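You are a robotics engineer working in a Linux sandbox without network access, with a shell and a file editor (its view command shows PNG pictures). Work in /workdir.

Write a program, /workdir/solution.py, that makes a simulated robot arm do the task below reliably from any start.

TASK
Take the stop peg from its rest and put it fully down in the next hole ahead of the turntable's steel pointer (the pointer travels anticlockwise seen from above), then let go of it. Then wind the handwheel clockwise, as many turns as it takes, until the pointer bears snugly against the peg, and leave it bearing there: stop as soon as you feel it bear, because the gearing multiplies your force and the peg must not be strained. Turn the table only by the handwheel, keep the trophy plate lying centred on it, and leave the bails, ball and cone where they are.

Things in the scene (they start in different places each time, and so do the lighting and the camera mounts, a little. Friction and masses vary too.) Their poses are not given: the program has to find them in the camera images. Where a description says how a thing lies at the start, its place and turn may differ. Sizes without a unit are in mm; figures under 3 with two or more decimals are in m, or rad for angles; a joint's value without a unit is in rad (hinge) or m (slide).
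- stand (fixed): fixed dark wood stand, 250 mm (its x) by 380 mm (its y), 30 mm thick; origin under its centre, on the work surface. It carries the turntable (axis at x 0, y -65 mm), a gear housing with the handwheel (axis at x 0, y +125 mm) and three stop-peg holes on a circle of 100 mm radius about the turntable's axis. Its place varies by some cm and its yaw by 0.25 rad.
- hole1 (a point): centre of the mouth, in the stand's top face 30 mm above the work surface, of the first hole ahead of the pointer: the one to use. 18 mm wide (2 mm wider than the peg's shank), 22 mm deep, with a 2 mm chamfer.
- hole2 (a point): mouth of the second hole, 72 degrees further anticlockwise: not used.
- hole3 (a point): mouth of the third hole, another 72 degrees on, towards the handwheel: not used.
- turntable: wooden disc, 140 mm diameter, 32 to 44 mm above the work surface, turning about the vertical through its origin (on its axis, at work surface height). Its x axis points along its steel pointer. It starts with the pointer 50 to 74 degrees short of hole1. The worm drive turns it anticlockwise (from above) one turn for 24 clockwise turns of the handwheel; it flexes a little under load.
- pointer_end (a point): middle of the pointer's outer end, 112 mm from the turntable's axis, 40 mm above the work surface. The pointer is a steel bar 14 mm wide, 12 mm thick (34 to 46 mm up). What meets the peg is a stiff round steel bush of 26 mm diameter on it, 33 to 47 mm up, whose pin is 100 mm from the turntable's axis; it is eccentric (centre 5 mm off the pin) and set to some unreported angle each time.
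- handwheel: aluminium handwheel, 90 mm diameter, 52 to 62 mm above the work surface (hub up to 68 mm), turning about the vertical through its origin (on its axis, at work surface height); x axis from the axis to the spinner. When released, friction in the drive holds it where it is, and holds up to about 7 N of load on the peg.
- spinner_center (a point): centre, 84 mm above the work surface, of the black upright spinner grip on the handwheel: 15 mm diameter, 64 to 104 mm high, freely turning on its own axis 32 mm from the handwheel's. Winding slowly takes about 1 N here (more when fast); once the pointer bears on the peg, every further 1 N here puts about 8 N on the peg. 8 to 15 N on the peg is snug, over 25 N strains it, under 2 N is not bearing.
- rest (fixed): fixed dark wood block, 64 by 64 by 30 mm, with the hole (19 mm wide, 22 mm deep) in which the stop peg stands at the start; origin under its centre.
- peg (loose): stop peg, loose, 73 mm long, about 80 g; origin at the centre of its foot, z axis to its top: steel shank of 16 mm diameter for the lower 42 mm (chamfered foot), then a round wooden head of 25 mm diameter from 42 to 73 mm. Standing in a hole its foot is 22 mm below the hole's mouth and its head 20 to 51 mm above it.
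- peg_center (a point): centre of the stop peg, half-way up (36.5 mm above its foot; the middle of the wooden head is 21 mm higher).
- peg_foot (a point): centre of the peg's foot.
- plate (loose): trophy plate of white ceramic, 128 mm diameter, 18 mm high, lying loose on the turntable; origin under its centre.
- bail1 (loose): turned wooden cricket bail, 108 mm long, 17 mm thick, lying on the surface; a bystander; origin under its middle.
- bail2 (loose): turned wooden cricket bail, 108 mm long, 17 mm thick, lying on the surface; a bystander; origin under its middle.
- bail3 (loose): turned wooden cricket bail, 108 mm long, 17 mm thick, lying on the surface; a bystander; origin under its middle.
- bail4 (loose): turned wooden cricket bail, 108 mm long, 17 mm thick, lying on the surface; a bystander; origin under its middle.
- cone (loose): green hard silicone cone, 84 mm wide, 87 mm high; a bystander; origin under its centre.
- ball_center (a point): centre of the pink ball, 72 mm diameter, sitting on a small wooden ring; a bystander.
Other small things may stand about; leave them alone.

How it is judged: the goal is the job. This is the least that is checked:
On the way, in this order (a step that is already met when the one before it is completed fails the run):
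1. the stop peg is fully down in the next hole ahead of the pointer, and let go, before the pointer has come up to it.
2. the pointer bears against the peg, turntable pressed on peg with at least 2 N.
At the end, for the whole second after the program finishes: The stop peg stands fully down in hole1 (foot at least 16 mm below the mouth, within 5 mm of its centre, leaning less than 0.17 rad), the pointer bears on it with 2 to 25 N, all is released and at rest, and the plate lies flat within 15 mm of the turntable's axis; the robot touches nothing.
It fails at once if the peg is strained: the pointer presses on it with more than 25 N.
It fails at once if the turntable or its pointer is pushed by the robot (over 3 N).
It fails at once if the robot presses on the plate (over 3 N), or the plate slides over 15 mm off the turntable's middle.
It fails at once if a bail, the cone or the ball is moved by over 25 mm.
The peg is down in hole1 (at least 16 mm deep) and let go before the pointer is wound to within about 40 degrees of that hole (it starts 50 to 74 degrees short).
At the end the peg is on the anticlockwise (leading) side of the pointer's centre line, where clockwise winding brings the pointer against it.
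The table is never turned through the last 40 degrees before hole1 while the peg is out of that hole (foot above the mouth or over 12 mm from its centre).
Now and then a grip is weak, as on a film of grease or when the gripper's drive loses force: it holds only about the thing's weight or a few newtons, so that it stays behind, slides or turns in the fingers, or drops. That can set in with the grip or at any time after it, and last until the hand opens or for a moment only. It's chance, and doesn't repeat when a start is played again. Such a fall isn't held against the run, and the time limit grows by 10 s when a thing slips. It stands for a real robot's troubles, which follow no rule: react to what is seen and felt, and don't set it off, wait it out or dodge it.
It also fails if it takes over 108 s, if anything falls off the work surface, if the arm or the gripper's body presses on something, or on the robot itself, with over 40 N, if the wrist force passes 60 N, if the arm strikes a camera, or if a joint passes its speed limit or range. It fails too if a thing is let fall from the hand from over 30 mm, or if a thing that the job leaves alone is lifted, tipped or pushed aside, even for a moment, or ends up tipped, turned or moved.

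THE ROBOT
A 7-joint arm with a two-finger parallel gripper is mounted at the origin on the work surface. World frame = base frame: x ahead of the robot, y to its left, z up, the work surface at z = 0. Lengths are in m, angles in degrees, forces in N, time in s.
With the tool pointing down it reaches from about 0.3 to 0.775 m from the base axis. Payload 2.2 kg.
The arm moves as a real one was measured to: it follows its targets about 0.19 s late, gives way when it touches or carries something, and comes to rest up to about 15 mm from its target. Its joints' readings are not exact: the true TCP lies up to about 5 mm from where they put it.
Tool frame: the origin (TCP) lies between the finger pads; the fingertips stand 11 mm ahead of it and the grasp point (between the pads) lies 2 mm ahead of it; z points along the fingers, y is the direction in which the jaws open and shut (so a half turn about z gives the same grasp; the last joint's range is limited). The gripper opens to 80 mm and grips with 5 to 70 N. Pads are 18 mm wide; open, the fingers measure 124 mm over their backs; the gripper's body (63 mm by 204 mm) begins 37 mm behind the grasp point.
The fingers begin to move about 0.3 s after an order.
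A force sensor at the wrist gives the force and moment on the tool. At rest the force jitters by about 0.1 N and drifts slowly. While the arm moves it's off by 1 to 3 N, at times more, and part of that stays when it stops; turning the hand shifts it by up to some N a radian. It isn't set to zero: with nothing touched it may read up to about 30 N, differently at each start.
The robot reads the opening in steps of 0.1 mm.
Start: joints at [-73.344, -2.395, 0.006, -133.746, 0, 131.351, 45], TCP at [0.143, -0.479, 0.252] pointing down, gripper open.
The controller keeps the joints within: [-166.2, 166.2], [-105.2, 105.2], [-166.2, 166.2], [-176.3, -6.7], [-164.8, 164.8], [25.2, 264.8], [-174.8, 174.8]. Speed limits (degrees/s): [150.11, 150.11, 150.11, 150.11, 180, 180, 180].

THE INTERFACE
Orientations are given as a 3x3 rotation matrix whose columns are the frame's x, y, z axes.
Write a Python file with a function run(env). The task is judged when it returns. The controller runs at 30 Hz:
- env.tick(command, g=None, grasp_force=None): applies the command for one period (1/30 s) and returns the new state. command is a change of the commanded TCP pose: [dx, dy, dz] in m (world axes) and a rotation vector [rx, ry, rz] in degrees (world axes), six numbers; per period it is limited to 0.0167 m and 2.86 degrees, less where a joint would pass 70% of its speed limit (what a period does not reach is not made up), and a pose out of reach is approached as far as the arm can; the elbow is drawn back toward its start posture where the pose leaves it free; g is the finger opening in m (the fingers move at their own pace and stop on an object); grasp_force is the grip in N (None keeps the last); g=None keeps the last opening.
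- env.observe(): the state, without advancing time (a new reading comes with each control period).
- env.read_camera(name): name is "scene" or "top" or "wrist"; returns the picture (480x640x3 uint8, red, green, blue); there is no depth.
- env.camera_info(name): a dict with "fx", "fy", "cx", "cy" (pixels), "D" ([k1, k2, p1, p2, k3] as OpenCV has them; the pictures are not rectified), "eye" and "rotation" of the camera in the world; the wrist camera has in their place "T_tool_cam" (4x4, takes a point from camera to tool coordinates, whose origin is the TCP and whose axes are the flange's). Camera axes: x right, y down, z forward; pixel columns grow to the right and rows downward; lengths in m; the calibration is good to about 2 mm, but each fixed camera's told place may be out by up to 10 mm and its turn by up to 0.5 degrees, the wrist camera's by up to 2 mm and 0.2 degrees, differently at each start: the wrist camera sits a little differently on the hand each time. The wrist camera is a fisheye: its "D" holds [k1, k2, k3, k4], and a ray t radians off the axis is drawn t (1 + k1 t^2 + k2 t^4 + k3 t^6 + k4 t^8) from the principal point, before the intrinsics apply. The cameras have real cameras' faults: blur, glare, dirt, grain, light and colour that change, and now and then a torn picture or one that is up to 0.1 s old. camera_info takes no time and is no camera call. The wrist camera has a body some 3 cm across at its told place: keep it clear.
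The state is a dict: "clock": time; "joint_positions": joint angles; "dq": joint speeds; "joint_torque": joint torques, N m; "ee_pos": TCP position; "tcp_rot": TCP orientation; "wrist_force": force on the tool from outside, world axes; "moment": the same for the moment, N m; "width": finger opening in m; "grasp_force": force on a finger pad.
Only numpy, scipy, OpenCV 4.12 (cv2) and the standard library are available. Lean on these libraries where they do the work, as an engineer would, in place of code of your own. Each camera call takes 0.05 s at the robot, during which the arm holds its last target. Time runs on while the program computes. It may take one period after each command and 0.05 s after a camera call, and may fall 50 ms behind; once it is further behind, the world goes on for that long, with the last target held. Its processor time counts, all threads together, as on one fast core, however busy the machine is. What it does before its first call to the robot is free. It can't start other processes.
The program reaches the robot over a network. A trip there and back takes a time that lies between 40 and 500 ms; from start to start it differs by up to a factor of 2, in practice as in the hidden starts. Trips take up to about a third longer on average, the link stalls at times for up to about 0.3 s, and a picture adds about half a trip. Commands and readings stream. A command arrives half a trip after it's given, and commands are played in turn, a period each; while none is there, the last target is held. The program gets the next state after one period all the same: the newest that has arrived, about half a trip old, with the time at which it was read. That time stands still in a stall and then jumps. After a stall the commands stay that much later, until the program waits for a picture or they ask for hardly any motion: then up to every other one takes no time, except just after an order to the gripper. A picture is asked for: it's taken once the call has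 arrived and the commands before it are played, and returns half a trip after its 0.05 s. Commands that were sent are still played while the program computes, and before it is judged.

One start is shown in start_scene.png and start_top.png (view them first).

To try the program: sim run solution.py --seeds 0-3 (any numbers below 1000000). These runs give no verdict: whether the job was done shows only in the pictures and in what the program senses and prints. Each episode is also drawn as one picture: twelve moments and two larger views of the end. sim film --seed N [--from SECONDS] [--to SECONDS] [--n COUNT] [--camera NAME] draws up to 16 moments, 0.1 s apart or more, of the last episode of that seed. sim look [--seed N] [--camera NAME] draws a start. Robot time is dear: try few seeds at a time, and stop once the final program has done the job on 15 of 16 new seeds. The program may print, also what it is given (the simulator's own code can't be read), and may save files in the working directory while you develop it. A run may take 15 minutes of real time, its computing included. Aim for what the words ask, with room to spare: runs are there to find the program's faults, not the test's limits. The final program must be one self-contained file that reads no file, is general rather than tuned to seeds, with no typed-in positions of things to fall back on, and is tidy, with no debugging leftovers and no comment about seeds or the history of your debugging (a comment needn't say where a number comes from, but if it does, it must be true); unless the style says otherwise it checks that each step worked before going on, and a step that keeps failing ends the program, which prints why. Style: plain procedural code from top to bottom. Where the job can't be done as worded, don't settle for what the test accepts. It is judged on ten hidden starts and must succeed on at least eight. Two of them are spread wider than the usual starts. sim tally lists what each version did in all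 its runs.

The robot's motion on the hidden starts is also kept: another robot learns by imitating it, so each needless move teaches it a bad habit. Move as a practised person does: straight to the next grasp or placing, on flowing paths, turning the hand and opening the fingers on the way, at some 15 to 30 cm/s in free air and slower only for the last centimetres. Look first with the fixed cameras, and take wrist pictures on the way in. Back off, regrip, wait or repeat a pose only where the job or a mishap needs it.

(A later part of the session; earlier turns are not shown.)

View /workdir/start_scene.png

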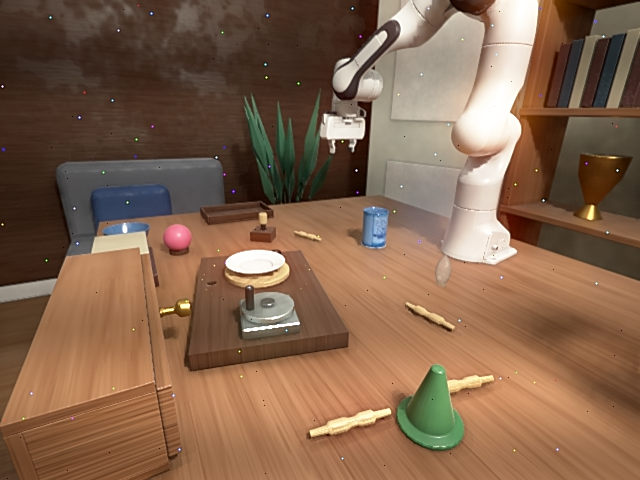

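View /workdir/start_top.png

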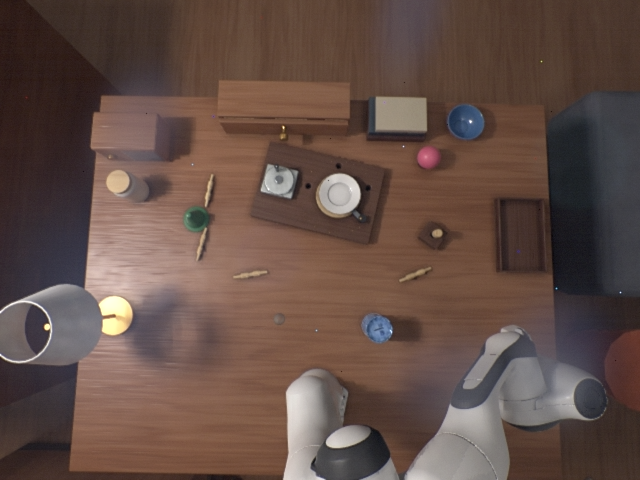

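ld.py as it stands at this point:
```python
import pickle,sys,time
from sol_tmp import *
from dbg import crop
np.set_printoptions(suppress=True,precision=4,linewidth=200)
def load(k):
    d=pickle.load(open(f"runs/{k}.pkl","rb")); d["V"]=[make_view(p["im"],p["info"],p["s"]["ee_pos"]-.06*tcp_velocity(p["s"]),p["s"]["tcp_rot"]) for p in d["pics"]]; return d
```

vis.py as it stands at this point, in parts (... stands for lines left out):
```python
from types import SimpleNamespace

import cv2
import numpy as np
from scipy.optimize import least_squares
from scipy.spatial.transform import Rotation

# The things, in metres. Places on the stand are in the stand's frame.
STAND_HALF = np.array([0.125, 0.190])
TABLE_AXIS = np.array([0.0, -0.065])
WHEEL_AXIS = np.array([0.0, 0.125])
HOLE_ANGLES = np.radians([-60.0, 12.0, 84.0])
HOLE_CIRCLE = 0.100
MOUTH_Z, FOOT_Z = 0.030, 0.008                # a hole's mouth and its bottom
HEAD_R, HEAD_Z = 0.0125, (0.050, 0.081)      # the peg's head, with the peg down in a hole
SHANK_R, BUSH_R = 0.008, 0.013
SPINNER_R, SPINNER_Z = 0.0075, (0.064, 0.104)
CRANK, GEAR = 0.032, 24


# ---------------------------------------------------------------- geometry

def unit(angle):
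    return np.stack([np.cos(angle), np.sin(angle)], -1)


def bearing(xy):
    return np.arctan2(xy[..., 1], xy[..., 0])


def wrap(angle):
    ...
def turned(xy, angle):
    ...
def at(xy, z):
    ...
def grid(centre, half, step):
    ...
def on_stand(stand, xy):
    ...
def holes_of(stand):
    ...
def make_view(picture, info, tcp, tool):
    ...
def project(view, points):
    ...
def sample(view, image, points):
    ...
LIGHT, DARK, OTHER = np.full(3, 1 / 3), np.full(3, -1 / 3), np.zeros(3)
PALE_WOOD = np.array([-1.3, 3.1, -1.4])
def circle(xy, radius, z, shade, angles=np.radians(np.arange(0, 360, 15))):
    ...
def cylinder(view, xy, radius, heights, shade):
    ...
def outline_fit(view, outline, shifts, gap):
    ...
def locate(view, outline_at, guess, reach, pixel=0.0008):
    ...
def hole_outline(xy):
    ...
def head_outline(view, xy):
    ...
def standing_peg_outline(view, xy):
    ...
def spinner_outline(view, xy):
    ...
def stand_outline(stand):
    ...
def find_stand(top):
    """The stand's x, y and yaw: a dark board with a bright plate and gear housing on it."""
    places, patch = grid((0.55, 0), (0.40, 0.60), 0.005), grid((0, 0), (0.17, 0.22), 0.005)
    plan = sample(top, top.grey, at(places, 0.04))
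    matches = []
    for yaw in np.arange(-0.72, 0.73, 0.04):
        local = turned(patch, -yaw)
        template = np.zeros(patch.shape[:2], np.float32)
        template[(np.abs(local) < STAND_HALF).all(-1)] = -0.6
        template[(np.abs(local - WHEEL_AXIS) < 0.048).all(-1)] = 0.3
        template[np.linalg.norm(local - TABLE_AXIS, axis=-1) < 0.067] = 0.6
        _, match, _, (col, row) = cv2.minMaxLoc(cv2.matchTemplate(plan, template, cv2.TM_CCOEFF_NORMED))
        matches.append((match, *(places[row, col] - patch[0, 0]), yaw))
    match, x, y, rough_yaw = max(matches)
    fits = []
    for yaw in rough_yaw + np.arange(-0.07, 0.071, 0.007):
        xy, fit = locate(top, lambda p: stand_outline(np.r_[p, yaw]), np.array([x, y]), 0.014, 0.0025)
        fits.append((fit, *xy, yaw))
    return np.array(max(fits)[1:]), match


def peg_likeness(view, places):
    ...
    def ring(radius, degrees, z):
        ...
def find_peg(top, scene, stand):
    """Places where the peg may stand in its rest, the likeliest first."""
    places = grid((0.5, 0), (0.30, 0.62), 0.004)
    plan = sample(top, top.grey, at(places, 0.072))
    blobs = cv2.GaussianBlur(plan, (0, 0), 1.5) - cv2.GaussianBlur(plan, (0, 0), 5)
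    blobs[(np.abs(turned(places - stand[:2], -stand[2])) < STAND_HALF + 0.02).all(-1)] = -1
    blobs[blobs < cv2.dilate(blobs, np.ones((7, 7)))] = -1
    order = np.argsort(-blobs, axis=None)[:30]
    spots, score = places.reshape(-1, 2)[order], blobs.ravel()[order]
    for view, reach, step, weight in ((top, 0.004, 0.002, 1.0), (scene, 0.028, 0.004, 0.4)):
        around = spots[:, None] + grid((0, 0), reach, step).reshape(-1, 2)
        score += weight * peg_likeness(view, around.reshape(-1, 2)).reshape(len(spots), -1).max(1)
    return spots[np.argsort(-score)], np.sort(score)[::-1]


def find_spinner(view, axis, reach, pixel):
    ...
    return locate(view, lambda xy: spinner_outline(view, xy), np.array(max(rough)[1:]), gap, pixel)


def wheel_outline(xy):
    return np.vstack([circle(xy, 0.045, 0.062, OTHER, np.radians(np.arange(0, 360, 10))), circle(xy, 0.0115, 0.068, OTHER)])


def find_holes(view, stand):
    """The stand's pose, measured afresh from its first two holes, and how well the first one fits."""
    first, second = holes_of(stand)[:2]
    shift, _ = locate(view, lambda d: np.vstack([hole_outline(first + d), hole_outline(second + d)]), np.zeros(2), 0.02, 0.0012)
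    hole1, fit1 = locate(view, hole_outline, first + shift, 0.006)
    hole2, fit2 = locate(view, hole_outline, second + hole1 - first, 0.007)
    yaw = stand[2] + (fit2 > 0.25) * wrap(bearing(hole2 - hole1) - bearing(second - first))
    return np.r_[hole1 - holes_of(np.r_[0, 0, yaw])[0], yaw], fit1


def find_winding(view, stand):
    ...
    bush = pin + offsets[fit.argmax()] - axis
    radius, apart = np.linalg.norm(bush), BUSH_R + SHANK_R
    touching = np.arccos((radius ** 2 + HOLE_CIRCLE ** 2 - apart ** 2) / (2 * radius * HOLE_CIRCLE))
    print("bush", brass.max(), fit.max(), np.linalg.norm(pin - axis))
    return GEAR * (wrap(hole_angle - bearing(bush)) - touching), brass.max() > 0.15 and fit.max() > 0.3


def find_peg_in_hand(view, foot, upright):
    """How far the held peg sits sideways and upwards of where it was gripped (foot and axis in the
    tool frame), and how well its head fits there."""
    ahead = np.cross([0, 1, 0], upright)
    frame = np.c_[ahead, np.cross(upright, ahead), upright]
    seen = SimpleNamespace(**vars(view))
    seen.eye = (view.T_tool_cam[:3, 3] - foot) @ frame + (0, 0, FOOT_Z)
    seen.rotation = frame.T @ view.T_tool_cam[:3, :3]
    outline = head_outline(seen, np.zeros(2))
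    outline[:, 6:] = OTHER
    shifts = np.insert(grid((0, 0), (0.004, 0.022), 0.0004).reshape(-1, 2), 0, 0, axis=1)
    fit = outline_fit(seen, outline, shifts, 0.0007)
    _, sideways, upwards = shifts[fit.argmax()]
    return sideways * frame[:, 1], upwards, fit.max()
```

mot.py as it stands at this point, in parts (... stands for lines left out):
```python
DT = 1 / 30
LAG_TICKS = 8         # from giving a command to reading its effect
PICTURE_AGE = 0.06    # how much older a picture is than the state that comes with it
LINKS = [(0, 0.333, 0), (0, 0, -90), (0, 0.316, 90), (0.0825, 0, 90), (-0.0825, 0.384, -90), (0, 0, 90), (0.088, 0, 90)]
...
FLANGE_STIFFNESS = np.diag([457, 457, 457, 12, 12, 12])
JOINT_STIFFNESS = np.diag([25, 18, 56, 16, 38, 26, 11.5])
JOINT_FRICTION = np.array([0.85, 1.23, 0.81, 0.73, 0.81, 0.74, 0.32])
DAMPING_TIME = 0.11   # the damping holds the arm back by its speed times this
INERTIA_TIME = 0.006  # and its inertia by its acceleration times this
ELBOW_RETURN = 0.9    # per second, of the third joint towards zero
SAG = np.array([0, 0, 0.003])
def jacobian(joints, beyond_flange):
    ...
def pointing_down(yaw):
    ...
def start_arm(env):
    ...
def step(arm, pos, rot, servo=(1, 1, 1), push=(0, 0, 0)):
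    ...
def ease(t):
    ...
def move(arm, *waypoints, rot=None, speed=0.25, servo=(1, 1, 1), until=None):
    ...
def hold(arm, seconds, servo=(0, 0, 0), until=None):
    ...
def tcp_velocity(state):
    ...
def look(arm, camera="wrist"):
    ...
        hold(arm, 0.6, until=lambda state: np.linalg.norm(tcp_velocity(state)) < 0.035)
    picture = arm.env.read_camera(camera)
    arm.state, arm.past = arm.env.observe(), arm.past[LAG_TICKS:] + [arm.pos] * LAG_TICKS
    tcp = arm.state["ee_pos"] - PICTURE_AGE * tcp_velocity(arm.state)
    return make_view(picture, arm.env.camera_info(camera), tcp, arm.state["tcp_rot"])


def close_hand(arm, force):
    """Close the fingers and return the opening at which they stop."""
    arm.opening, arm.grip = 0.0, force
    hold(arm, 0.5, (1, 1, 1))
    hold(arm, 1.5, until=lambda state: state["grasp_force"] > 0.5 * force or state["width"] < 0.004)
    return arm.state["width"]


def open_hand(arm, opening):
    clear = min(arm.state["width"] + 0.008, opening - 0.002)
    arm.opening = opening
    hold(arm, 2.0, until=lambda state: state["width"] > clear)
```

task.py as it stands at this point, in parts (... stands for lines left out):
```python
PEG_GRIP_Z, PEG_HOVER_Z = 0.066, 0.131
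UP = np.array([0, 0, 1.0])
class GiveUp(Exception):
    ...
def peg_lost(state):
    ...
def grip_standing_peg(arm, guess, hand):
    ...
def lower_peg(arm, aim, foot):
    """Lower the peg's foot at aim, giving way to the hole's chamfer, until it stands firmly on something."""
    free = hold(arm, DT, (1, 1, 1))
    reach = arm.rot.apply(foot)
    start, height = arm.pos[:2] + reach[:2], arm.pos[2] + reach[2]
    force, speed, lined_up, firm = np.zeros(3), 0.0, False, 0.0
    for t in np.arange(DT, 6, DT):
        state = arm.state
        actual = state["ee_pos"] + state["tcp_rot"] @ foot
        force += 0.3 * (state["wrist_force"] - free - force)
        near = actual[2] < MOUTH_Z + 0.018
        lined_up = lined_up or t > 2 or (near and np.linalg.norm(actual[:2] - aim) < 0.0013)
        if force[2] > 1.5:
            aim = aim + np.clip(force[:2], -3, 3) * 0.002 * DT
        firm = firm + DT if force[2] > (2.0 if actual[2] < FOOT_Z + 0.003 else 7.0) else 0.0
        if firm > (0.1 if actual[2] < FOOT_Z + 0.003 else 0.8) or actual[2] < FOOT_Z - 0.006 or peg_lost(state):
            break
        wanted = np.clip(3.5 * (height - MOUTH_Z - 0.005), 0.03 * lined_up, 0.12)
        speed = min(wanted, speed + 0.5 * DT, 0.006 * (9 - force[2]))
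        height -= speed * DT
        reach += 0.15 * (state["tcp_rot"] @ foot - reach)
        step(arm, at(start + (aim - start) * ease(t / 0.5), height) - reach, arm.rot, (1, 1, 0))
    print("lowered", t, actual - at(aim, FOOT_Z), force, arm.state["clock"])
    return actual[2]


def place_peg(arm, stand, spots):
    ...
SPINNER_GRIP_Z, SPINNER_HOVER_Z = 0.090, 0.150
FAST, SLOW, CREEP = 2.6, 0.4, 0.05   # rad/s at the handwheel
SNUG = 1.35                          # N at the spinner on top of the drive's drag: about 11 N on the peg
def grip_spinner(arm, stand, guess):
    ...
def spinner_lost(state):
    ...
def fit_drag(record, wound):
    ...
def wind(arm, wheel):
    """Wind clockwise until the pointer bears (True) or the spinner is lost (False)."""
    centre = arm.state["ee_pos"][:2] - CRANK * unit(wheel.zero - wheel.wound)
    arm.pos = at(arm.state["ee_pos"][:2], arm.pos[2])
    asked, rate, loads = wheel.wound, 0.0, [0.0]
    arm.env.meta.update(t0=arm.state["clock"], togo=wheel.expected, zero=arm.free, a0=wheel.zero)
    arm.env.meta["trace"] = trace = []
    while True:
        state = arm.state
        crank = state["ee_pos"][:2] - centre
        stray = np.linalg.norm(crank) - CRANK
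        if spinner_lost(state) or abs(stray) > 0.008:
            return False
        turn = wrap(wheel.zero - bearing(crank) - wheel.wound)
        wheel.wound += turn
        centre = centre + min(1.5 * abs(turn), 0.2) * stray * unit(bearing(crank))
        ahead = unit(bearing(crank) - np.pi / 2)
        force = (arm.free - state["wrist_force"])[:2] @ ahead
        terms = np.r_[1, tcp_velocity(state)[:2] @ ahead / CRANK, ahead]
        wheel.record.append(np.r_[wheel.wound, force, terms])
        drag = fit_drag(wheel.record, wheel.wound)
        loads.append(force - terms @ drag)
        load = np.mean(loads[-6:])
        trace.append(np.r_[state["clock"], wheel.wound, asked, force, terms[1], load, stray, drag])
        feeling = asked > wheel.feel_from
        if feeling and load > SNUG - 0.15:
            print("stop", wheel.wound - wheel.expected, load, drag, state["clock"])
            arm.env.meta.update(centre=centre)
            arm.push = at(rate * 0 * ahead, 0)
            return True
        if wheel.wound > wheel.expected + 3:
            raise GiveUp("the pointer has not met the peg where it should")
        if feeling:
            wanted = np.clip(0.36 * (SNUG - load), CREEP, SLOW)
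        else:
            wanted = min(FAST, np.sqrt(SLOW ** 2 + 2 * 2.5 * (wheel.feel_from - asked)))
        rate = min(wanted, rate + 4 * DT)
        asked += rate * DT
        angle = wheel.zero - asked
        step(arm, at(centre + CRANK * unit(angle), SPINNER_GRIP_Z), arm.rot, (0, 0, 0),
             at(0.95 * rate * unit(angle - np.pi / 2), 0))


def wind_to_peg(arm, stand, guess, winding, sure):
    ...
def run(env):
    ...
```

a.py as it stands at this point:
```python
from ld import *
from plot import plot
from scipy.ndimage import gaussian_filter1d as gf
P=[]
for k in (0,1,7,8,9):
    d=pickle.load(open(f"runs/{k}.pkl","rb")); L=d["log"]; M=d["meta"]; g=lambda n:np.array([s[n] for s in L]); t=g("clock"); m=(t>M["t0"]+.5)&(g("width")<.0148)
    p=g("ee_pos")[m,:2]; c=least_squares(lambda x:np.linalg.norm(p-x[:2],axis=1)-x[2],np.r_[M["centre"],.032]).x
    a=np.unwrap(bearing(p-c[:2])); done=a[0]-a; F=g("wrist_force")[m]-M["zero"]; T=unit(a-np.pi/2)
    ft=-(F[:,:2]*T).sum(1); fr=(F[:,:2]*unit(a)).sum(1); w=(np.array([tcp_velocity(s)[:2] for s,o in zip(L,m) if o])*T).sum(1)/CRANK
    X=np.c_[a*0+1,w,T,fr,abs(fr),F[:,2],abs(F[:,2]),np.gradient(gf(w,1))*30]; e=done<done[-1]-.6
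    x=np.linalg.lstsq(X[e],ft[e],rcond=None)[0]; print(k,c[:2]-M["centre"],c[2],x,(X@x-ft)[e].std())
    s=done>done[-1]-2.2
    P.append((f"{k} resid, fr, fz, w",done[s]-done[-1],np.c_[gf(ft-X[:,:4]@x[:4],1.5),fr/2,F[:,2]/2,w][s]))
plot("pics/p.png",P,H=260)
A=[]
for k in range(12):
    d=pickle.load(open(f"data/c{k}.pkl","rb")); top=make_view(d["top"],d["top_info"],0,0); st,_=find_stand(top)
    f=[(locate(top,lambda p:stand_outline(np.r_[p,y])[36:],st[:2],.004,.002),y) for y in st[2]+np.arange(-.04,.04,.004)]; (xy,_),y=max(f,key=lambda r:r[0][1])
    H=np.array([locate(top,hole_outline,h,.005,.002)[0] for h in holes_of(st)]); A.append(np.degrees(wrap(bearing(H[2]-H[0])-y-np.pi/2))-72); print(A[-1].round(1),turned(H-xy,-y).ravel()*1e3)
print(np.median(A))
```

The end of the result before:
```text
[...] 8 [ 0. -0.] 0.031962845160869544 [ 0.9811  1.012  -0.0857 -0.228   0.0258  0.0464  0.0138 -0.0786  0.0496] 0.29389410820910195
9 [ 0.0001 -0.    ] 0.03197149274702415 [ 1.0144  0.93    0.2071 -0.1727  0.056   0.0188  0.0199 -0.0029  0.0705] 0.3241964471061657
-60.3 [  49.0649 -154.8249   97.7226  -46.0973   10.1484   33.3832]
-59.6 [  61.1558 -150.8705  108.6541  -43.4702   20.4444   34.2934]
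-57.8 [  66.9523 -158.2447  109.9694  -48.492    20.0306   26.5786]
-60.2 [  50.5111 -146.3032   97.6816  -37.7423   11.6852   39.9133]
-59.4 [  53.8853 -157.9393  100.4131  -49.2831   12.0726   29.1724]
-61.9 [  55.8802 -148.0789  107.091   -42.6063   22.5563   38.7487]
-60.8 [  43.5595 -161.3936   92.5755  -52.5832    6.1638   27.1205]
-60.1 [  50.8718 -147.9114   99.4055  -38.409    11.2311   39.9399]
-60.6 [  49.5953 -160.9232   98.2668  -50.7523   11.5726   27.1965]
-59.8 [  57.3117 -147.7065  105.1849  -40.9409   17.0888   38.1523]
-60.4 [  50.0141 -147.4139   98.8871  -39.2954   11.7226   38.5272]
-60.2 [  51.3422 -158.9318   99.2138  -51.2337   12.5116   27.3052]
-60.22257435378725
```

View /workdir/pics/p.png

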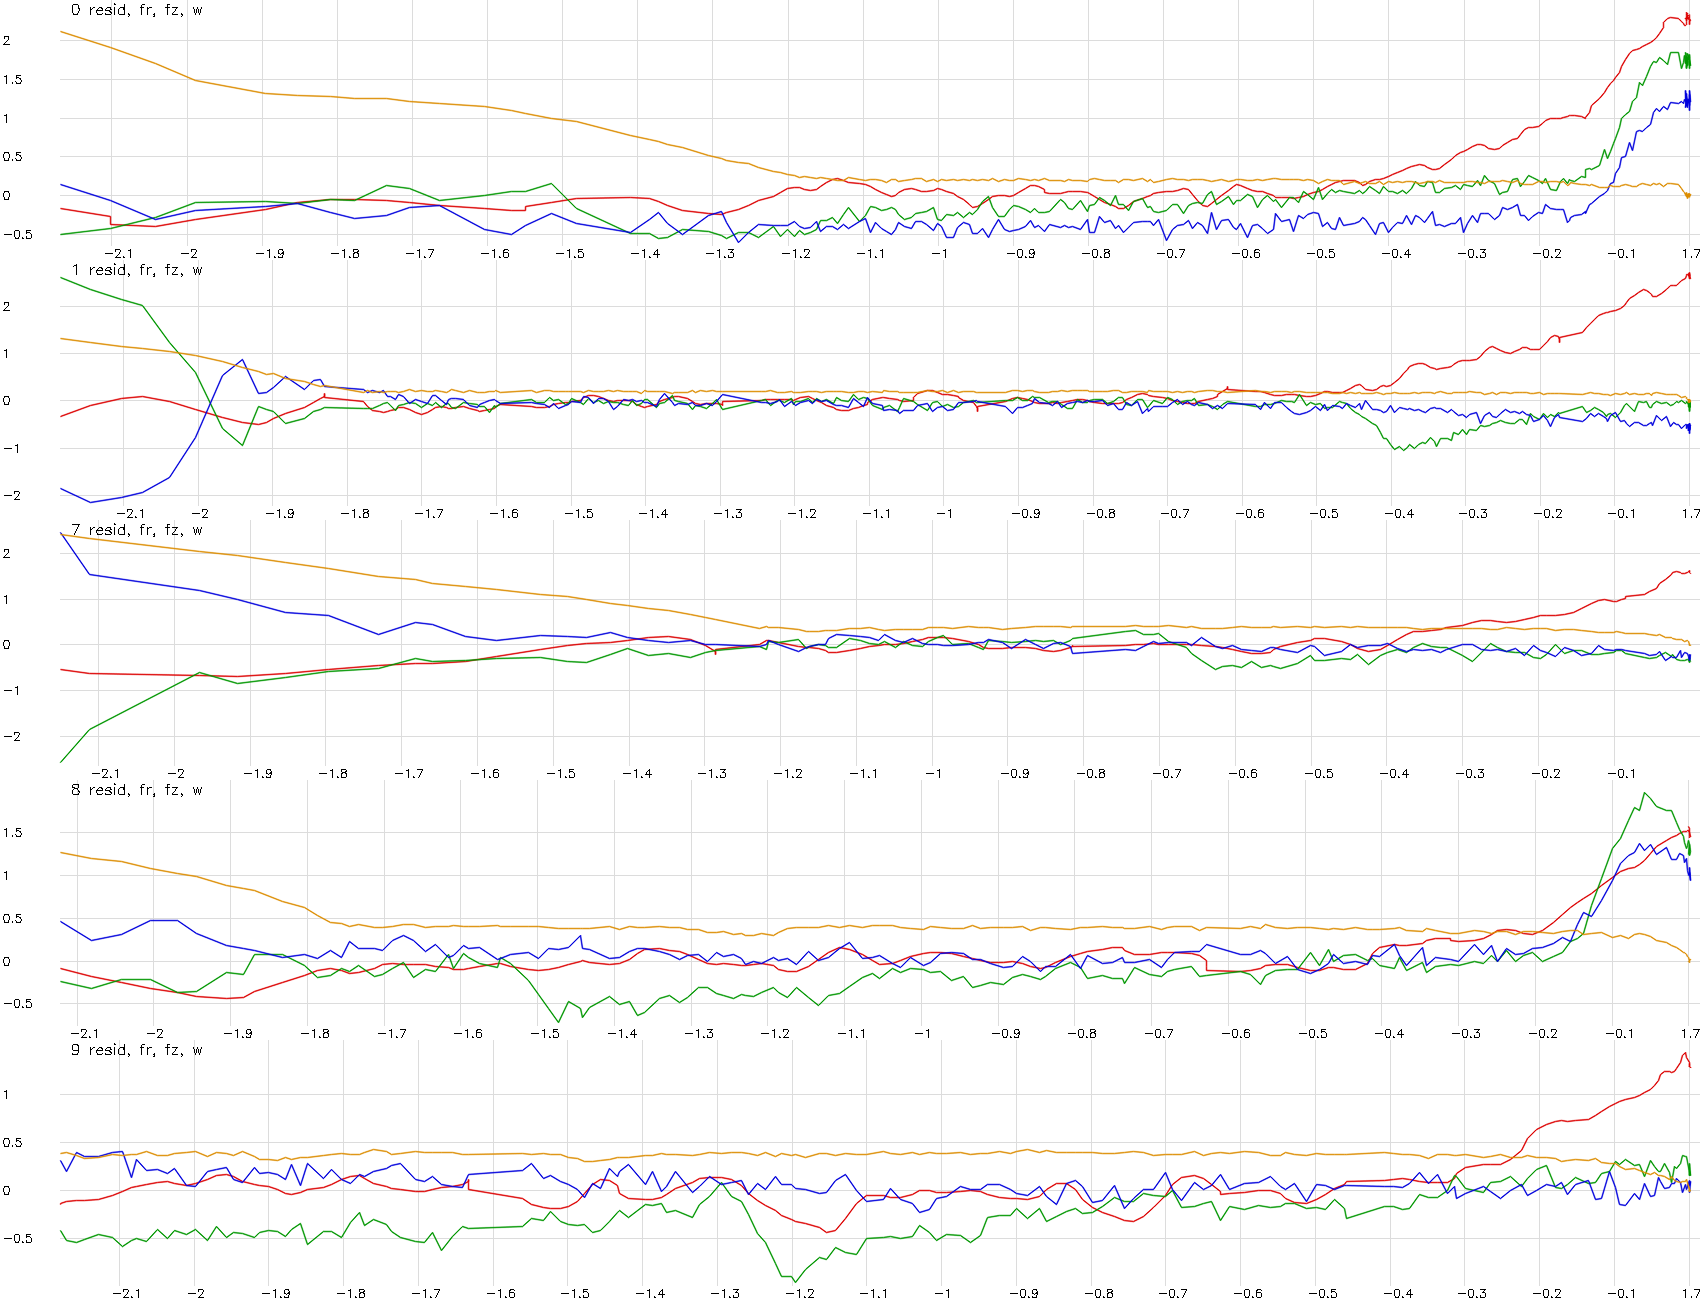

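```bash
cd /workdir; cat > a.py <<'E'
from ld import *
d=pickle.load(open("data/c0.pkl","rb")); top=make_view(d["top"],d["top_info"],0,0); sc=make_view(d["scene"],d["scene_info"],0,0)
for n,a,b in (("knob",(272,136),(180,297)),("far top front corner",(338,110),(140,234)),("near top front",(205,110),(150,378))):
    r=least_squares(lambda p:np.r_[project(top,p)-a,project(sc,p)-b].astype(float),[.8,.1,.1],diff_step=1e-3); print(n,r.x,r.fun)
for k in (1,8):
  d=load(k); v=d["V"][4]
  print(find_stand(d["V"][0])[0])
# false head fits
for k in (2,3,5,7,8,9):
    d=load(k); v=d["V"][2]; c=d["log"][d["pics"][2]["k"]-1]["des"][:2]; out=[]
    for o in [(0,0)]+list(.08*unit(np.arange(8)*.785)):
        xy,f=locate(v,lambda x:standing_peg_outline(v,x),c+o,.028); out.append((f,outline_fit(v,head_outline(v,xy),np.zeros((1,3)),.001)[0]))
    print(np.array(out).T.round(2))
E
python3 a.py
```

```text
knob [0.7794 0.122  0.0889] [-1.1532  5.8806 -2.7535 -0.656 ]
far top front corner [ 0.8285 -0.0753  0.1278] [-0.8414 10.2448 -5.6993 -1.6712]
near top front [0.8209 0.3187 0.1246] [-2.5244 14.814  -4.3953 -1.0934]
[ 0.5656  0.1031 -0.061 ]
[ 0.6025  0.0625 -0.212 ]
[[ 0.54  0.07  0.12  0.2   0.12  0.18  0.05  0.1   0.07]
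 [ 0.5   0.08  0.17 -0.01  0.16 -0.01  0.03  0.03  0.09]]
[[0.4  0.07 0.1  0.19 0.1  0.07 0.09 0.07 0.03]
 [0.38 0.09 0.13 0.04 0.06 0.08 0.07 0.09 0.04]]
[[0.58 0.09 0.26 0.16 0.15 0.14 0.12 0.13 0.08]
 [0.58 0.11 0.2  0.16 0.09 0.17 0.08 0.17 0.1 ]]
[[0.42 0.07 0.11 0.18 0.1  0.08 0.09 0.06 0.06]
 [0.39 0.09 0.13 0.04 0.06 0.09 0.06 0.09 0.06]]
[[0.47 0.08 0.11 0.19 0.18 0.1  0.05 0.08 0.03]
 [0.38 0.13 0.15 0.15 0.01 0.14 0.07 0.07 0.02]]
[[0.59 0.11 0.29 0.16 0.18 0.18 0.11 0.13 0.08]
 [0.56 0.14 0.22 0.16 0.13 0.13 0.12 0.14 0.11]]
```

```bash
cd /workdir; python3 - <<'E'
s=open("vis.py").read()
s='''"""Put the stop peg into the hole ahead of the turntable's pointer, then wind the pointer up against it.

The fixed cameras give the rough layout. One wrist picture on the way in to each of the peg, the hole and
the spinner gives the exact place. The peg is lowered by feel. The handwheel is wound briskly up to just
short of where the pointer is seen to meet the peg, and from there slowly, until the drive is felt to load.
"""
'''+s.replace("from scipy.optimize import least_squares\n","")
s=s.replace("CRANK, GEAR = 0.032, 24\n",'CRANK, GEAR = 0.032, 24\nUP = np.array([0, 0, 1.0])\n\n\nclass GiveUp(Exception):\n    """A step keeps failing."""\n')
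s=s.replace("    return spots[np.argsort(-score)], np.sort(score)[::-1]","    return spots[np.argsort(-score)]")
s=s.replace('''"""The stand's x, y and yaw: a dark board with a bright plate and gear housing on it."""''','''"""The stand's x, y and yaw, and how well it fits: a dark board with a bright plate and gear housing."""''')
s=s.replace("yaw in rough_yaw + np.arange(-0.07, 0.071, 0.007)","yaw in rough_yaw + np.arange(-0.08, 0.081, 0.01)")
a=s.index("def find_holes"); b=s.index("def find_peg_in_hand")
s=s[:a]+'''def find_standing_peg(view, guess, reach):
    """The place of a peg that stands in a hole, and how well its head fits."""
    xy, _ = locate(view, lambda xy: standing_peg_outline(view, xy), guess, reach)
    return xy, outline_fit(view, head_outline(view, xy), np.zeros((1, 3)), 0.001)[0]


def find_handwheel(view, stand):
    """The handwheel's axis and the spinner's place, and how well the spinner fits."""
    axis, _ = locate(view, wheel_outline, on_stand(stand, WHEEL_AXIS), 0.009)
    spinner, fit = find_spinner(view, axis, 0.002, 0.0007)
    return (axis, spinner), fit


def find_holes(view, stand):
    """The places of the first two holes, and how well the first one fits."""
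    first, second = holes_of(stand)[:2]
    shift, _ = locate(view, lambda d: np.vstack([hole_outline(first + d), hole_outline(second + d)]),
                      np.zeros(2), 0.022, 0.0012)
    hole1, fit1 = locate(view, hole_outline, first + shift, 0.006)
    hole2, fit2 = locate(view, hole_outline, second + hole1 - first, 0.008)
    return (hole1, hole2 if fit2 > 0.25 else second + hole1 - first), fit1


def find_winding(view, hole1, hole2):
    """The least and the greatest turn of the handwheel that may bring the pointer's bush up to the peg.
    The bush is a round of steel set off-centre on a brass pin; the two holes give the axis and the scale."""
    half = (HOLE_ANGLES[1] - HOLE_ANGLES[0]) / 2
    scale = np.linalg.norm(hole2 - hole1) / (2 * HOLE_CIRCLE * np.sin(half))
    hole_angle = bearing(hole2 - hole1) - np.pi / 2 - half
    axis = hole1 - scale * HOLE_CIRCLE * unit(hole_angle)

    angles = hole_angle - np.radians(np.arange(42, 84, 0.25))
    pins = (axis + np.arange(0.096, 0.1041, 0.0005)[:, None, None] * unit(angles)).reshape(-1, 2)
    yellow = view.colour @ np.float32([0.75, 0.75, -1.2])
    around = unit(np.radians(np.arange(0, 360, 45)))
    inner, outer = (sample(view, yellow, at(pins[:, None] + r * around, 0.048)) for r in (0.0015, 0.0055))
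    brass = np.percentile(inner, 25, axis=1) - np.percentile(outer, 75, axis=1)
    if brass.max() < 0.15:
        return GEAR * np.radians([33, 67])

    pin = pins[brass.argmax()]
    offsets = np.vstack([r * unit(np.radians(np.arange(0, 360, 5))) for r in (0.0045, 0.005, 0.0055)])
    fit = outline_fit(view, circle(pin, BUSH_R, 0.047, OTHER), at(offsets, 0), 0.0012)
    bushes = (pin + offsets[fit > fit.max() - 0.05] - axis) / scale
    radius, apart = np.linalg.norm(bushes, axis=1), BUSH_R + SHANK_R
    touching = np.arccos((radius ** 2 + HOLE_CIRCLE ** 2 - apart ** 2) / (2 * radius * HOLE_CIRCLE))
    turns = GEAR * (wrap(hole_angle - bearing(bushes)) - touching)
    return np.array([turns.min(), turns.max()])


'''+s[b:]
s=s.replace("return sideways * frame[:, 1], upwards, fit.max()","return (sideways * frame[:, 1], upwards), fit.max()")
open("vis.py","w").write(s)
s=open("mot.py").read()
s=s.replace('''def close_hand(''','''def measure(arm, find, least_fit, camera="wrist"):
    """What find(view) reports, from a further picture if it fits badly. Returns (None, view) if it never fits."""
    for _ in range(3):
        view = look(arm, camera)
        found, fit = find(view)
        if fit > least_fit:
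            return found, view
    return None, view


def close_hand(''')
s=s.replace('''    """Close the fingers and return the opening at which they stop."""
''','''    """Close the fingers. Returns whether they grip firmly."""
''').replace('''    hold(arm, 1.5, until=lambda state: state["grasp_force"] > 0.5 * force or state["width"] < 0.004)
    return arm.state["width"]''','''    hold(arm, 1.2, until=lambda state: state["grasp_force"] > 0.7 * force or state["width"] < 0.004)
    return arm.state["grasp_force"] > 0.7 * force''')
s=s.replace('''    hold(arm, 2.0, until=lambda state: state["width"] > clear)
''','''    hold(arm, 3.0, until=lambda state: state["width"] > clear)
    if arm.state["width"] <= clear:
        raise GiveUp("the fingers do not open")
''')
open("mot.py","w").write(s)
E
cat > task.py <<'E'


# ---------------------------------------------------------------- the peg

PEG_GRIP_Z, PEG_HOVER_Z = 0.066, 0.131
PEG_OPENING, PEG_GRIP = 0.050, 40


def peg_lost(state):
    return state["width"] < 0.018


def look_for_standing_peg(arm, guess, hand, reach):
    arm.opening = PEG_OPENING
    rise = [at(arm.pos[:2], PEG_HOVER_Z)] if arm.pos[2] < PEG_HOVER_Z - 0.01 else []
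    move(arm, *rise, at(guess, PEG_HOVER_Z), rot=hand)
    return measure(arm, lambda view: find_standing_peg(view, guess, reach), 0.24)[0]


def grip_standing_peg(arm, peg):
    """Grip the peg by its head. Returns its foot and axis in the tool frame, or None if the grip is bad."""
    move(arm, at(peg, 0.110), at(peg, PEG_GRIP_Z), speed=0.08)
    if not (close_hand(arm, PEG_GRIP) and 0.023 < arm.state["width"] < 0.027):
        open_hand(arm, PEG_OPENING)
        return None
    tcp, tool = arm.state["ee_pos"], arm.state["tcp_rot"]
    return (at(peg, FOOT_Z) - tcp) @ tool, UP @ tool


def lower_peg(arm, aim, foot):
    """Lower the peg's foot at aim, giving way to the hole's chamfer, until it stands firmly on something."""
    free = hold(arm, DT, (1, 1, 1))
    reach = arm.rot.apply(foot)
    start, height = arm.pos[:2] + reach[:2], arm.pos[2] + reach[2]
    force, speed, lined_up, firm = np.zeros(3), 0.0, False, 0.0
    for t in np.arange(DT, 7, DT):
        state = arm.state
        actual = state["ee_pos"] + state["tcp_rot"] @ foot
        force += 0.3 * (state["wrist_force"] - free - force)
        enough_force, enough_time = (2.0, 0.1) if actual[2] < FOOT_Z + 0.003 else (7.0, 0.8)
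        firm = firm + DT if force[2] > enough_force else 0.0
        if firm > enough_time or actual[2] < FOOT_Z - 0.005 or peg_lost(state):
            return
        near = actual[2] < MOUTH_Z + 0.018
        lined_up = lined_up or t > 2 or (near and np.linalg.norm(actual[:2] - aim) < 0.0013)
        if force[2] > 1.5:
            aim = aim + np.clip(force[:2], -3, 3) * 0.002 * DT
        wanted = np.clip(3.5 * (height - MOUTH_Z - 0.005), 0.03 * lined_up, 0.12)
        speed = min(wanted, speed + 0.5 * DT, 0.006 * (9 - force[2]))
        height -= speed * DT
        reach += 0.15 * (state["tcp_rot"] @ foot - reach)
        step(arm, at(start + (aim - start) * ease(t / 0.5), height) - reach, arm.rot, (1, 1, 0))


def foot_as_seen(view, foot, upright):
    """The held peg's foot in the tool frame, allowing for a slide between the pads."""
    (sideways, upwards), fit = find_peg_in_hand(view, foot, upright)
    if fit < 0.3:
        return foot
    return foot + sideways + (abs(upwards) > 0.004) * upwards * upright


def put_peg_in_hole(arm, job, foot, upright):
    """Carry the gripped peg to hole1 and put it fully down. Returns False if it slips from the fingers."""
    # Should the peg stop on the rim, it has turned between the pads, which only lets it err along the tool's x.
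    for allowance in (0, 0, 0.005, -0.005, 0.010, -0.010):
        if move(arm, at(arm.pos[:2], PEG_HOVER_Z), at(holes_of(job.stand)[0], PEG_HOVER_Z), until=peg_lost):
            return False
        holes, view = measure(arm, lambda view: find_holes(view, job.stand), 0.22)
        if holes is None:
            raise GiveUp("the hole ahead of the pointer can't be seen")
        job.stand[:2] += holes[0] - holes_of(job.stand)[0]
        job.winding = find_winding(view, *holes)
        if peg_lost(arm.state):
            return False
        lower_peg(arm, holes[0], foot_as_seen(view, foot, upright) + (allowance, 0, 0))
        view = look(arm)
        if peg_lost(arm.state):
            return False
        depth = MOUTH_Z - (arm.state["ee_pos"] + arm.state["tcp_rot"] @ foot_as_seen(view, foot, upright))[2]
        print(f"{arm.state['clock']:.1f} s: the peg is {1000 * depth:.0f} mm down in the hole")
        if depth > 0.016:
            open_hand(arm, PEG_OPENING)
            return True
    raise GiveUp("the peg does not go into the hole")


def place_peg(arm, job, spots):
    """Take the peg from the first of the spots at which it stands, and leave it standing in hole1."""
    hand = pointing_down(job.stand[2] + HOLE_ANGLES[0] - 0.15)
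    for spot in spots[:3]:
        rest = look_for_standing_peg(arm, spot, hand, 0.028)
        if rest is not None:
            break
    else:
        raise GiveUp("the peg can't be found")
    job.stand[:2] += rest - spot     # the top camera's error is much the same for both
    peg = rest
    for _ in range(5):
        grip = grip_standing_peg(arm, peg)
        if grip and put_peg_in_hole(arm, job, *grip):
            return
        print(f"{arm.state['clock']:.1f} s: the peg slipped from the fingers")
        hole = holes_of(job.stand)[0]
        if np.linalg.norm(arm.pos[:2] - hole) < 0.02 and job.winding is not None:
            if look_for_standing_peg(arm, hole, hand, 0.002) is not None:
                return
        peg = look_for_standing_peg(arm, rest, hand, 0.006)
        if peg is None:
            raise GiveUp("the peg has fallen over")
    raise GiveUp("the peg keeps slipping from the fingers")


# ---------------------------------------------------------------- the handwheel

SPINNER_GRIP_Z, SPINNER_HOVER_Z = 0.090, 0.150
SPINNER_OPENING, SPINNER_GRIP = 0.045, 40
WINDING_YAW = -0.45                   # keeps the hand's long side across the arm's reach
FAST, SLOW, CREEP = 2.8, 0.4, 0.05    # rad/s at the handwheel
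FEELING_MARGIN = 0.7                  # rad of slow winding before the earliest that the pointer may arrive
USUAL_DRAG = np.array([1.05, 0.95, 0, 0])   # at the spinner: friction, N per rad/s, the sensor's x and y offset
SNUG = 1.3                            # N at the spinner on top of the drag: some 10 N on the peg


def spinner_lost(state):
    return not 0.012 < state["width"] < 0.018 or state["grasp_force"] < 0.3 * SPINNER_GRIP


def grip_spinner(arm, job, guess):
    """Go to the spinner and grip it. Returns the handwheel's angle and the wrist force before the grip."""
    arm.opening = SPINNER_OPENING
    move(arm, at(arm.pos[:2], SPINNER_HOVER_Z), at(guess, SPINNER_HOVER_Z), rot=pointing_down(WINDING_YAW))
    found, _ = measure(arm, lambda view: find_handwheel(view, job.stand), 0.18)
    if found is None:
        raise GiveUp("the spinner can't be seen")
    axis, spinner = found
    move(arm, at(spinner, 0.128), at(spinner, SPINNER_GRIP_Z), speed=0.08)
    free = hold(arm, 0.1, (1, 1, 1))
    close_hand(arm, SPINNER_GRIP)
    return bearing(spinner - axis), free


def fit_drag(record, wound):
    """The drive's drag, fitted to the winding that lies too far back for the pointer to have borne in it."""
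    record = np.array(record)
    record = record[(record[:, 0] < wound - 0.5) & (record[:, 3] > 0.1)]
    angle, force, terms = record[:, 0], record[:, 1], record[:, 2:]
    weight = np.exp((angle - wound) / 6) / (0.5 + terms[:, 1])
    rows = np.vstack([terms * weight[:, None], 0.3 * np.eye(4)])
    return np.linalg.lstsq(rows, np.r_[force * weight, 0.3 * USUAL_DRAG], rcond=None)[0]


def wind(arm, job, wheel):
    """Wind clockwise until the pointer bears. Returns the load felt, or None if the grip on the spinner fails."""
    centre = arm.state["ee_pos"][:2] - CRANK * unit(wheel.start - wheel.wound)
    arm.pos = at(arm.state["ee_pos"][:2], arm.pos[2])
    feel_from = job.winding[0] - FEELING_MARGIN
    asked, rate, loads = wheel.wound, 0.0, [0.0] * 6
    while True:
        state = arm.state
        crank = state["ee_pos"][:2] - centre
        stray = np.linalg.norm(crank) - CRANK
        if spinner_lost(state) or abs(stray) > 0.008:
            return None
        turn = wrap(wheel.start - bearing(crank) - wheel.wound)
        wheel.wound += turn
        centre += min(1.5 * abs(turn), 0.2) * stray * unit(bearing(crank))

        ahead = unit(bearing(crank) - np.pi / 2)
        force = (wheel.free - state["wrist_force"])[:2] @ ahead
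        terms = np.r_[1, tcp_velocity(state)[:2] @ ahead / CRANK, ahead]
        wheel.record.append(np.r_[wheel.wound, force, terms])
        loads.append(force - terms @ fit_drag(wheel.record, wheel.wound))
        load = np.mean(loads[-6:])
        if wheel.wound > feel_from and load > SNUG:
            return load
        if wheel.wound > job.winding[1] + 3:
            raise GiveUp("the pointer has not met the peg where it should")
        if asked - wheel.wound > 3 or state["clock"] > 100:
            raise GiveUp("the handwheel does not turn")

        if asked < feel_from:
            wanted = min(FAST, np.sqrt(SLOW ** 2 + 5 * (feel_from - asked)))
        else:
            wanted = np.clip(0.36 * (SNUG + 0.1 - load), CREEP, SLOW)
        rate = min(wanted, rate + 4 * DT)
        asked += rate * DT
        angle = wheel.start - asked
        push = at(USUAL_DRAG[1] * rate * unit(angle - np.pi / 2), 0)
        step(arm, at(centre + CRANK * unit(angle), SPINNER_GRIP_Z), arm.rot, (0, 0, 0), push)


def wind_to_peg(arm, job, angle):
    """Wind the pointer up against the peg and let go; angle is about where the spinner is."""
    wheel = SimpleNamespace(start=None, free=None, wound=0.0, record=[])
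    for _ in range(5):
        angle, free = grip_spinner(arm, job, on_stand(job.stand, WHEEL_AXIS) + CRANK * unit(angle))
        if wheel.start is None:
            wheel.start, wheel.free = angle, free
        wheel.wound += wrap(wheel.start - angle - wheel.wound)
        load = wind(arm, job, wheel)
        if load is not None:
            print(f"{arm.state['clock']:.1f} s: the pointer bears with about {8 * load:.0f} N after "
                  f"{wheel.wound:.2f} rad (seen: {job.winding[0]:.2f} to {job.winding[1]:.2f})")
            open_hand(arm, 0.070)
            move(arm, at(arm.pos[:2], SPINNER_HOVER_Z), servo=(0, 0, 0))
            return
        print(f"{arm.state['clock']:.1f} s: the grip on the spinner failed")
        if arm.state["width"] > 0.012:
            open_hand(arm, SPINNER_OPENING)
        angle = wheel.start - wheel.wound
    raise GiveUp("the spinner keeps slipping from the fingers")


# ---------------------------------------------------------------- the job

def run(env):
    arm = start_arm(env)
    try:
        scene = look(arm, "scene")
        stand, top = measure(arm, find_stand, 0.35, "top")
        if stand is None:
            raise GiveUp("the stand can't be seen")
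        axis = on_stand(stand, WHEEL_AXIS)
        spinner, _ = find_spinner(top, axis, 0.002, 0.0018)
        job = SimpleNamespace(stand=stand, winding=None)
        place_peg(arm, job, find_peg(top, scene, stand))
        wind_to_peg(arm, job, bearing(spinner - axis))
        print("Done.")
    except GiveUp as reason:
        print(f"Stopped: {reason}.")
E
cat > mk.sh <<'E'
cat vis.py mot.py task.py > solution.py; cp solution.py sol_tmp.py; cat solution.py wrap.py > dev.py
E
sh mk.sh; sim run dev.py --seeds 6-13
```

```text
seed 6: ran (33.22 s, 0.17 s of it while the program computed)
  peaks (forces smoothed over 0.04 s; joint_speed as a share of its limit): {'wrist_N': 12.46, 'joint_speed': 0.25}
  printed:
    12.0 s: the peg is 22 mm down in the hole
    30.3 s: the pointer bears with about 11 N after 20.66 rad (seen: 19.59 to 20.30)
    Done.
    saved 11
seed 7: ran (30.72 s, 0.16 s of it while the program computed)
  peaks (forces smoothed over 0.04 s; joint_speed as a share of its limit): {'wrist_N': 10.48, 'joint_speed': 0.28}
  printed:
    10.5 s: the peg is 23 mm down in the hole
    27.9 s: the pointer bears with about 11 N after 18.84 rad (seen: 18.08 to 18.68)
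    Done.
    saved 10
seed 8: ran (34.02 s, 0.29 s of it while the program computed)
  peaks (forces smoothed over 0.04 s; joint_speed as a share of its limit): {'wrist_N': 9.54, 'joint_speed': 0.22}
  printed:
    10.9 s: the peg is 22 mm down in the hole
    31.0 s: the pointer bears with about 11 N after 25.86 rad (seen: 25.07 to 25.87)
    Done.
    saved 12
seed 9: ran (32.68 s, 0.28 s of it while the program computed)
  peaks (forces smoothed over 0.04 s; joint_speed as a share of its limit): {'wrist_N': 11.14, 'joint_speed': 0.2}
  printed:
    10.5 s: the peg is 22 mm down in the hole
    29.6 s: the pointer bears with about 11 N after 26.98 rad (seen: 26.45 to 27.04)
    Done.
    saved 13
seed 10: ran (32.06 s, 0.17 s of it while the program computed)
  peaks (forces smoothed over 0.04 s; joint_speed as a share of its limit): {'wrist_N': 9.45, 'joint_speed': 0.26}
  printed:
    10.5 s: the peg is 22 mm down in the hole
    28.9 s: the pointer bears with about 10 N after 26.56 rad (seen: 26.21 to 26.57)
    Done.
    saved 15
seed 11: ran (29.64 s, 0.16 s of it while the program computed)
  peaks (forces smoothed over 0.04 s; joint_speed as a share of its limit): {'wrist_N': 11.54, 'joint_speed': 0.28}
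  printed:
    11.1 s: the peg is 23 mm down in the hole
    26.8 s: the pointer bears with about 10 N after 16.45 rad (seen: 15.95 to 16.37)
    Done.
    saved 16
seed 12: ran (10.12 s, 0.17 s of it while the program computed)
  peaks (forces smoothed over 0.04 s; joint_speed as a share of its limit): {'wrist_N': 1.92, 'joint_speed': 0.23}
  printed:
    Stopped: the hole ahead of the pointer can't be seen.
    saved 14
seed 13: ran (33.5 s, 0.19 s of it while the program computed)
  peaks (forces smoothed over 0.04 s; joint_speed as a share of its limit): {'wrist_N': 12.43, 'joint_speed': 0.23}
  printed:
    10.9 s: the peg is 22 mm down in the hole
    30.2 s: the pointer bears with about 11 N after 26.51 rad (seen: 25.97 to 26.57)
    Done.
    saved 17
seed 6 drawn, picture: /workdir/pics/film_33_6.png
seed 7 drawn, picture: /workdir/pics/film_33_7.png
seed 8 drawn, picture: /workdir/pics/film_33_8.png
seed 9 drawn, picture: /workdir/pics/film_33_9.png
seed 10 drawn, picture: /workdir/pics/film_33_10.png
seed 11 drawn, picture: /workdir/pics/film_33_11.png
seed 12 drawn, picture: /workdir/pics/film_33_12.png
seed 13 drawn, picture: /workdir/pics/film_33_13.png
8 run
```

```bash
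cd /workdir; cat > a.py <<'E'
from ld import *
d=load(14); P=d["pics"]; print([(p["name"],p["who"]) for p in P]); st,m=find_stand(d["V"][1]); print(st,m,d["log"][-1]["des"],holes_of(st),d["log"][P[2]["k"]-1]["des"],find_standing_peg(d["V"][2],d["log"][P[2]["k"]-1]["des"][:2],.028))
cv2.imwrite("pics/z.png",np.vstack([np.hstack([p["im"][:,:,::-1] for p in P[i:i+3]]) for i in (0,3)]))
E
python3 a.py
```

View /workdir/pics/z.png

```text
[('scene', 'run'), ('top', 'measure'), ('wrist', 'measure'), ('wrist', 'measure'), ('wrist', 'measure'), ('wrist', 'measure')]
[0.55   0.0412 0.65  ] 0.5105950832366943 [ 0.6772 -0.0594  0.131 ] [[ 0.6816 -0.0492]
 [ 0.6546  0.0653]
 [ 0.5375  0.075 ]] [ 0.56  -0.324  0.131] (array([ 0.5556, -0.3342]), np.float64(0.454208445019233))
```

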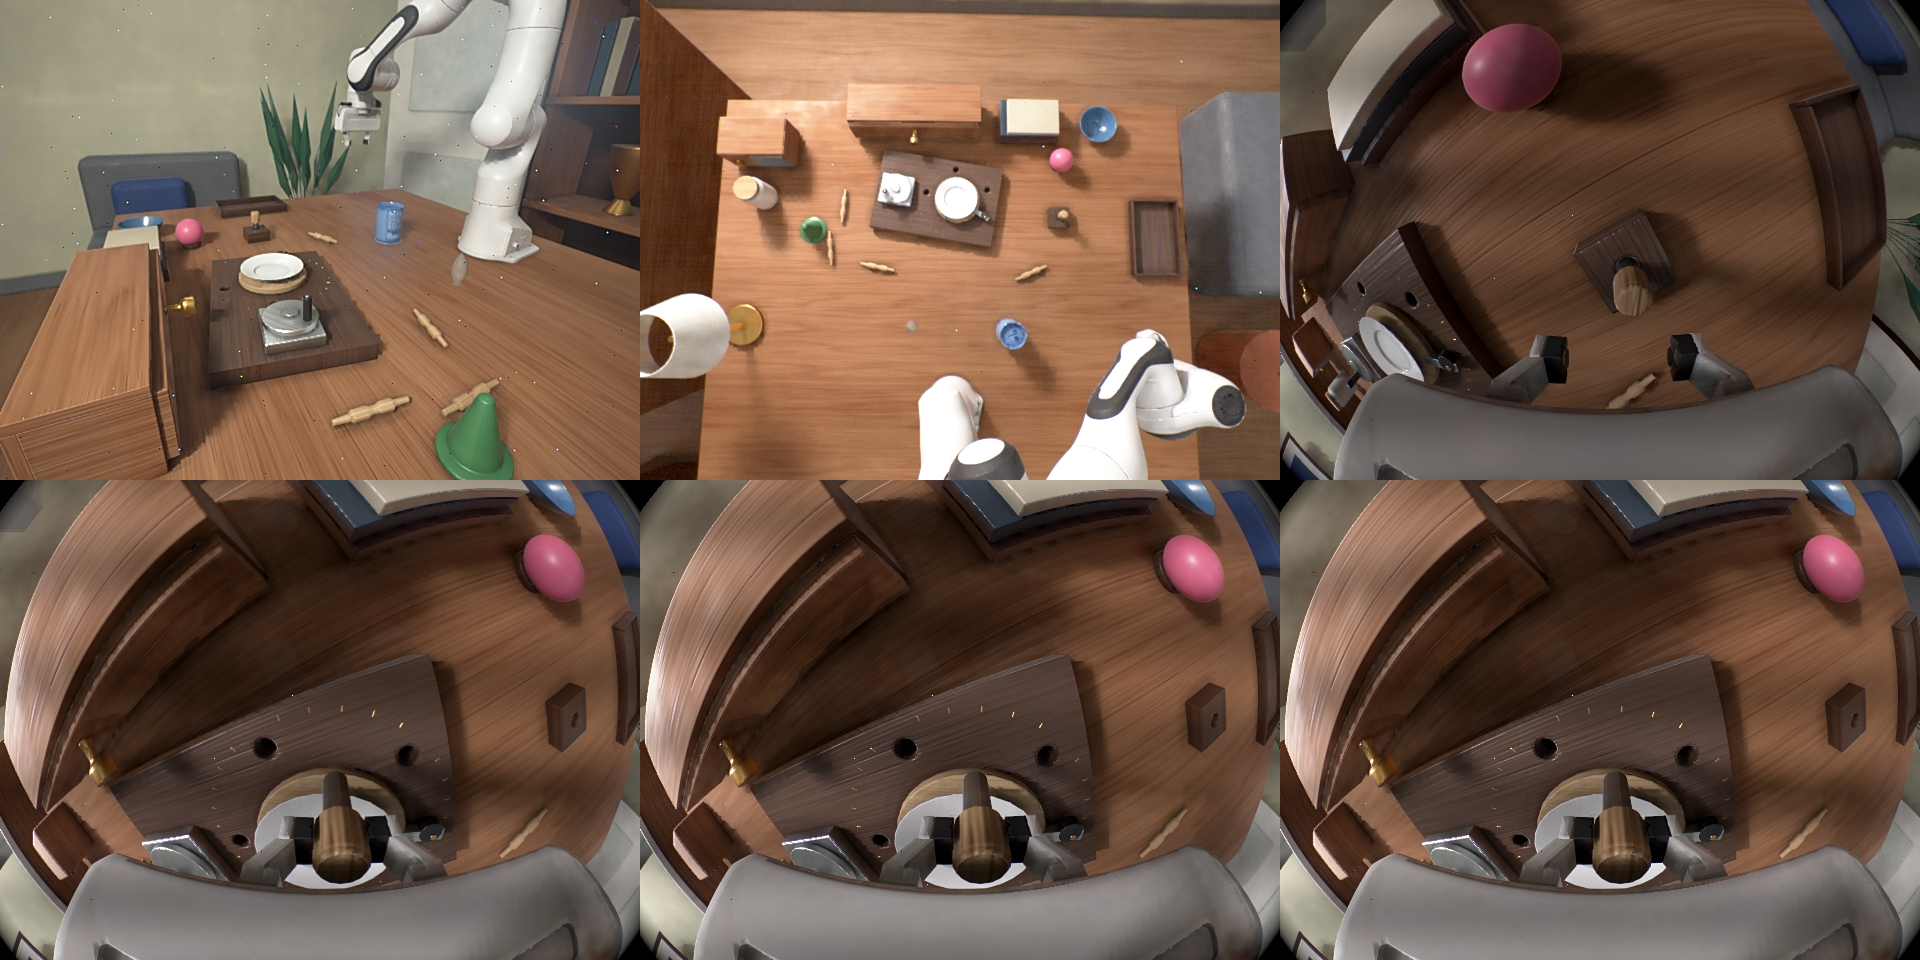

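```bash
cd /workdir; cat > a.py <<'E'
from ld import *
import glob
T=[(f"c{k}",(lambda d:(d["top"],d["top_info"]))(pickle.load(open(f"data/c{k}.pkl","rb")))) for k in range(12)]
for k in range(13,18):
    p=[p for p in pickle.load(open(f"runs/{k}.pkl","rb"))["pics"] if p["name"]=="top"][0]; T.append((k,(p["im"],p["info"])))
places, patch = grid((0.55, 0), (0.40, 0.60), 0.005), grid((0, 0), (0.2, 0.23), 0.005)
for n,(im,info) in T:
    top=make_view(im,info,0,0); plan=sample(top,top.colour,at(places,.04)); out=[]
    dark=plan[...,0]; grey=plan[...,2]-.6*plan[...,0]
    hp=lambda x:x-cv2.GaussianBlur(x,(0,0),12)
    Y=np.arange(-.72,.73,.04); R=[]
    for yaw in Y:
        local=turned(patch,-yaw); board=(np.abs(local)<STAND_HALF).all(-1); shiny=(np.abs(local-WHEEL_AXIS)<.048).all(-1)|(np.linalg.norm(local-TABLE_AXIS,axis=-1)<.066)
        a=cv2.matchTemplate(dark,-np.float32(board&~shiny),cv2.TM_CCOEFF_NORMED); b=cv2.matchTemplate(grey,np.float32(shiny),cv2.TM_CCOEFF_NORMED)
        R.append((a.max(),b.max(),(a+b).max()/2))
    R=np.array(R); s=""
    for j in range(3):
        i=R[:,j].argmax(); s+=f" | {Y[i]:.2f} {R[i,j]:.2f} {R[abs(Y-Y[i])>.25,j].max():.2f}"
    print(n,find_stand(top)[0][2].round(2),s)
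E
python3 a.py
```

```text
c0 -0.06  | -0.04 0.74 0.52 | -0.04 0.75 0.61 | -0.04 0.74 0.56
c1 0.24  | 0.20 0.47 0.43 | 0.20 0.84 0.70 | 0.20 0.64 0.52
c2 0.11  | 0.08 0.61 0.50 | 0.08 0.87 0.70 | 0.08 0.74 0.60
c3 -0.21  | -0.20 0.65 0.48 | -0.20 0.85 0.70 | -0.20 0.74 0.59
c4 -0.21  | -0.20 0.74 0.58 | -0.20 0.88 0.72 | -0.20 0.80 0.65
c5 -0.08  | 0.72 0.44 0.44 | -0.12 0.87 0.69 | -0.16 0.62 0.52
c6 -0.05  | -0.04 0.77 0.59 | -0.04 0.85 0.69 | -0.04 0.81 0.63
c7 0.08  | 0.08 0.71 0.54 | 0.12 0.88 0.68 | 0.08 0.79 0.61
c8 0.14  | 0.16 0.69 0.50 | 0.16 0.86 0.67 | 0.16 0.78 0.59
c9 0.15  | 0.12 0.71 0.57 | 0.16 0.83 0.64 | 0.12 0.76 0.61
c10 -0.02  | -0.04 0.83 0.60 | -0.08 0.91 0.73 | -0.04 0.87 0.66
c11 -0.22  | -0.24 0.67 0.56 | -0.24 0.75 0.63 | -0.24 0.70 0.56
13 0.14  | 0.12 0.70 0.57 | 0.16 0.84 0.66 | 0.12 0.76 0.61
14 0.65  | 0.72 0.37 0.33 | -0.16 0.76 0.64 | -0.16 0.53 0.44
15 -0.02  | -0.04 0.83 0.60 | -0.08 0.90 0.73 | -0.04 0.87 0.66
16 -0.23  | -0.20 0.69 0.55 | -0.24 0.62 0.50 | -0.24 0.66 0.51
17 0.01  | 0.04 0.62 0.48 | 0.04 0.90 0.72 | 0.04 0.76 0.59
```

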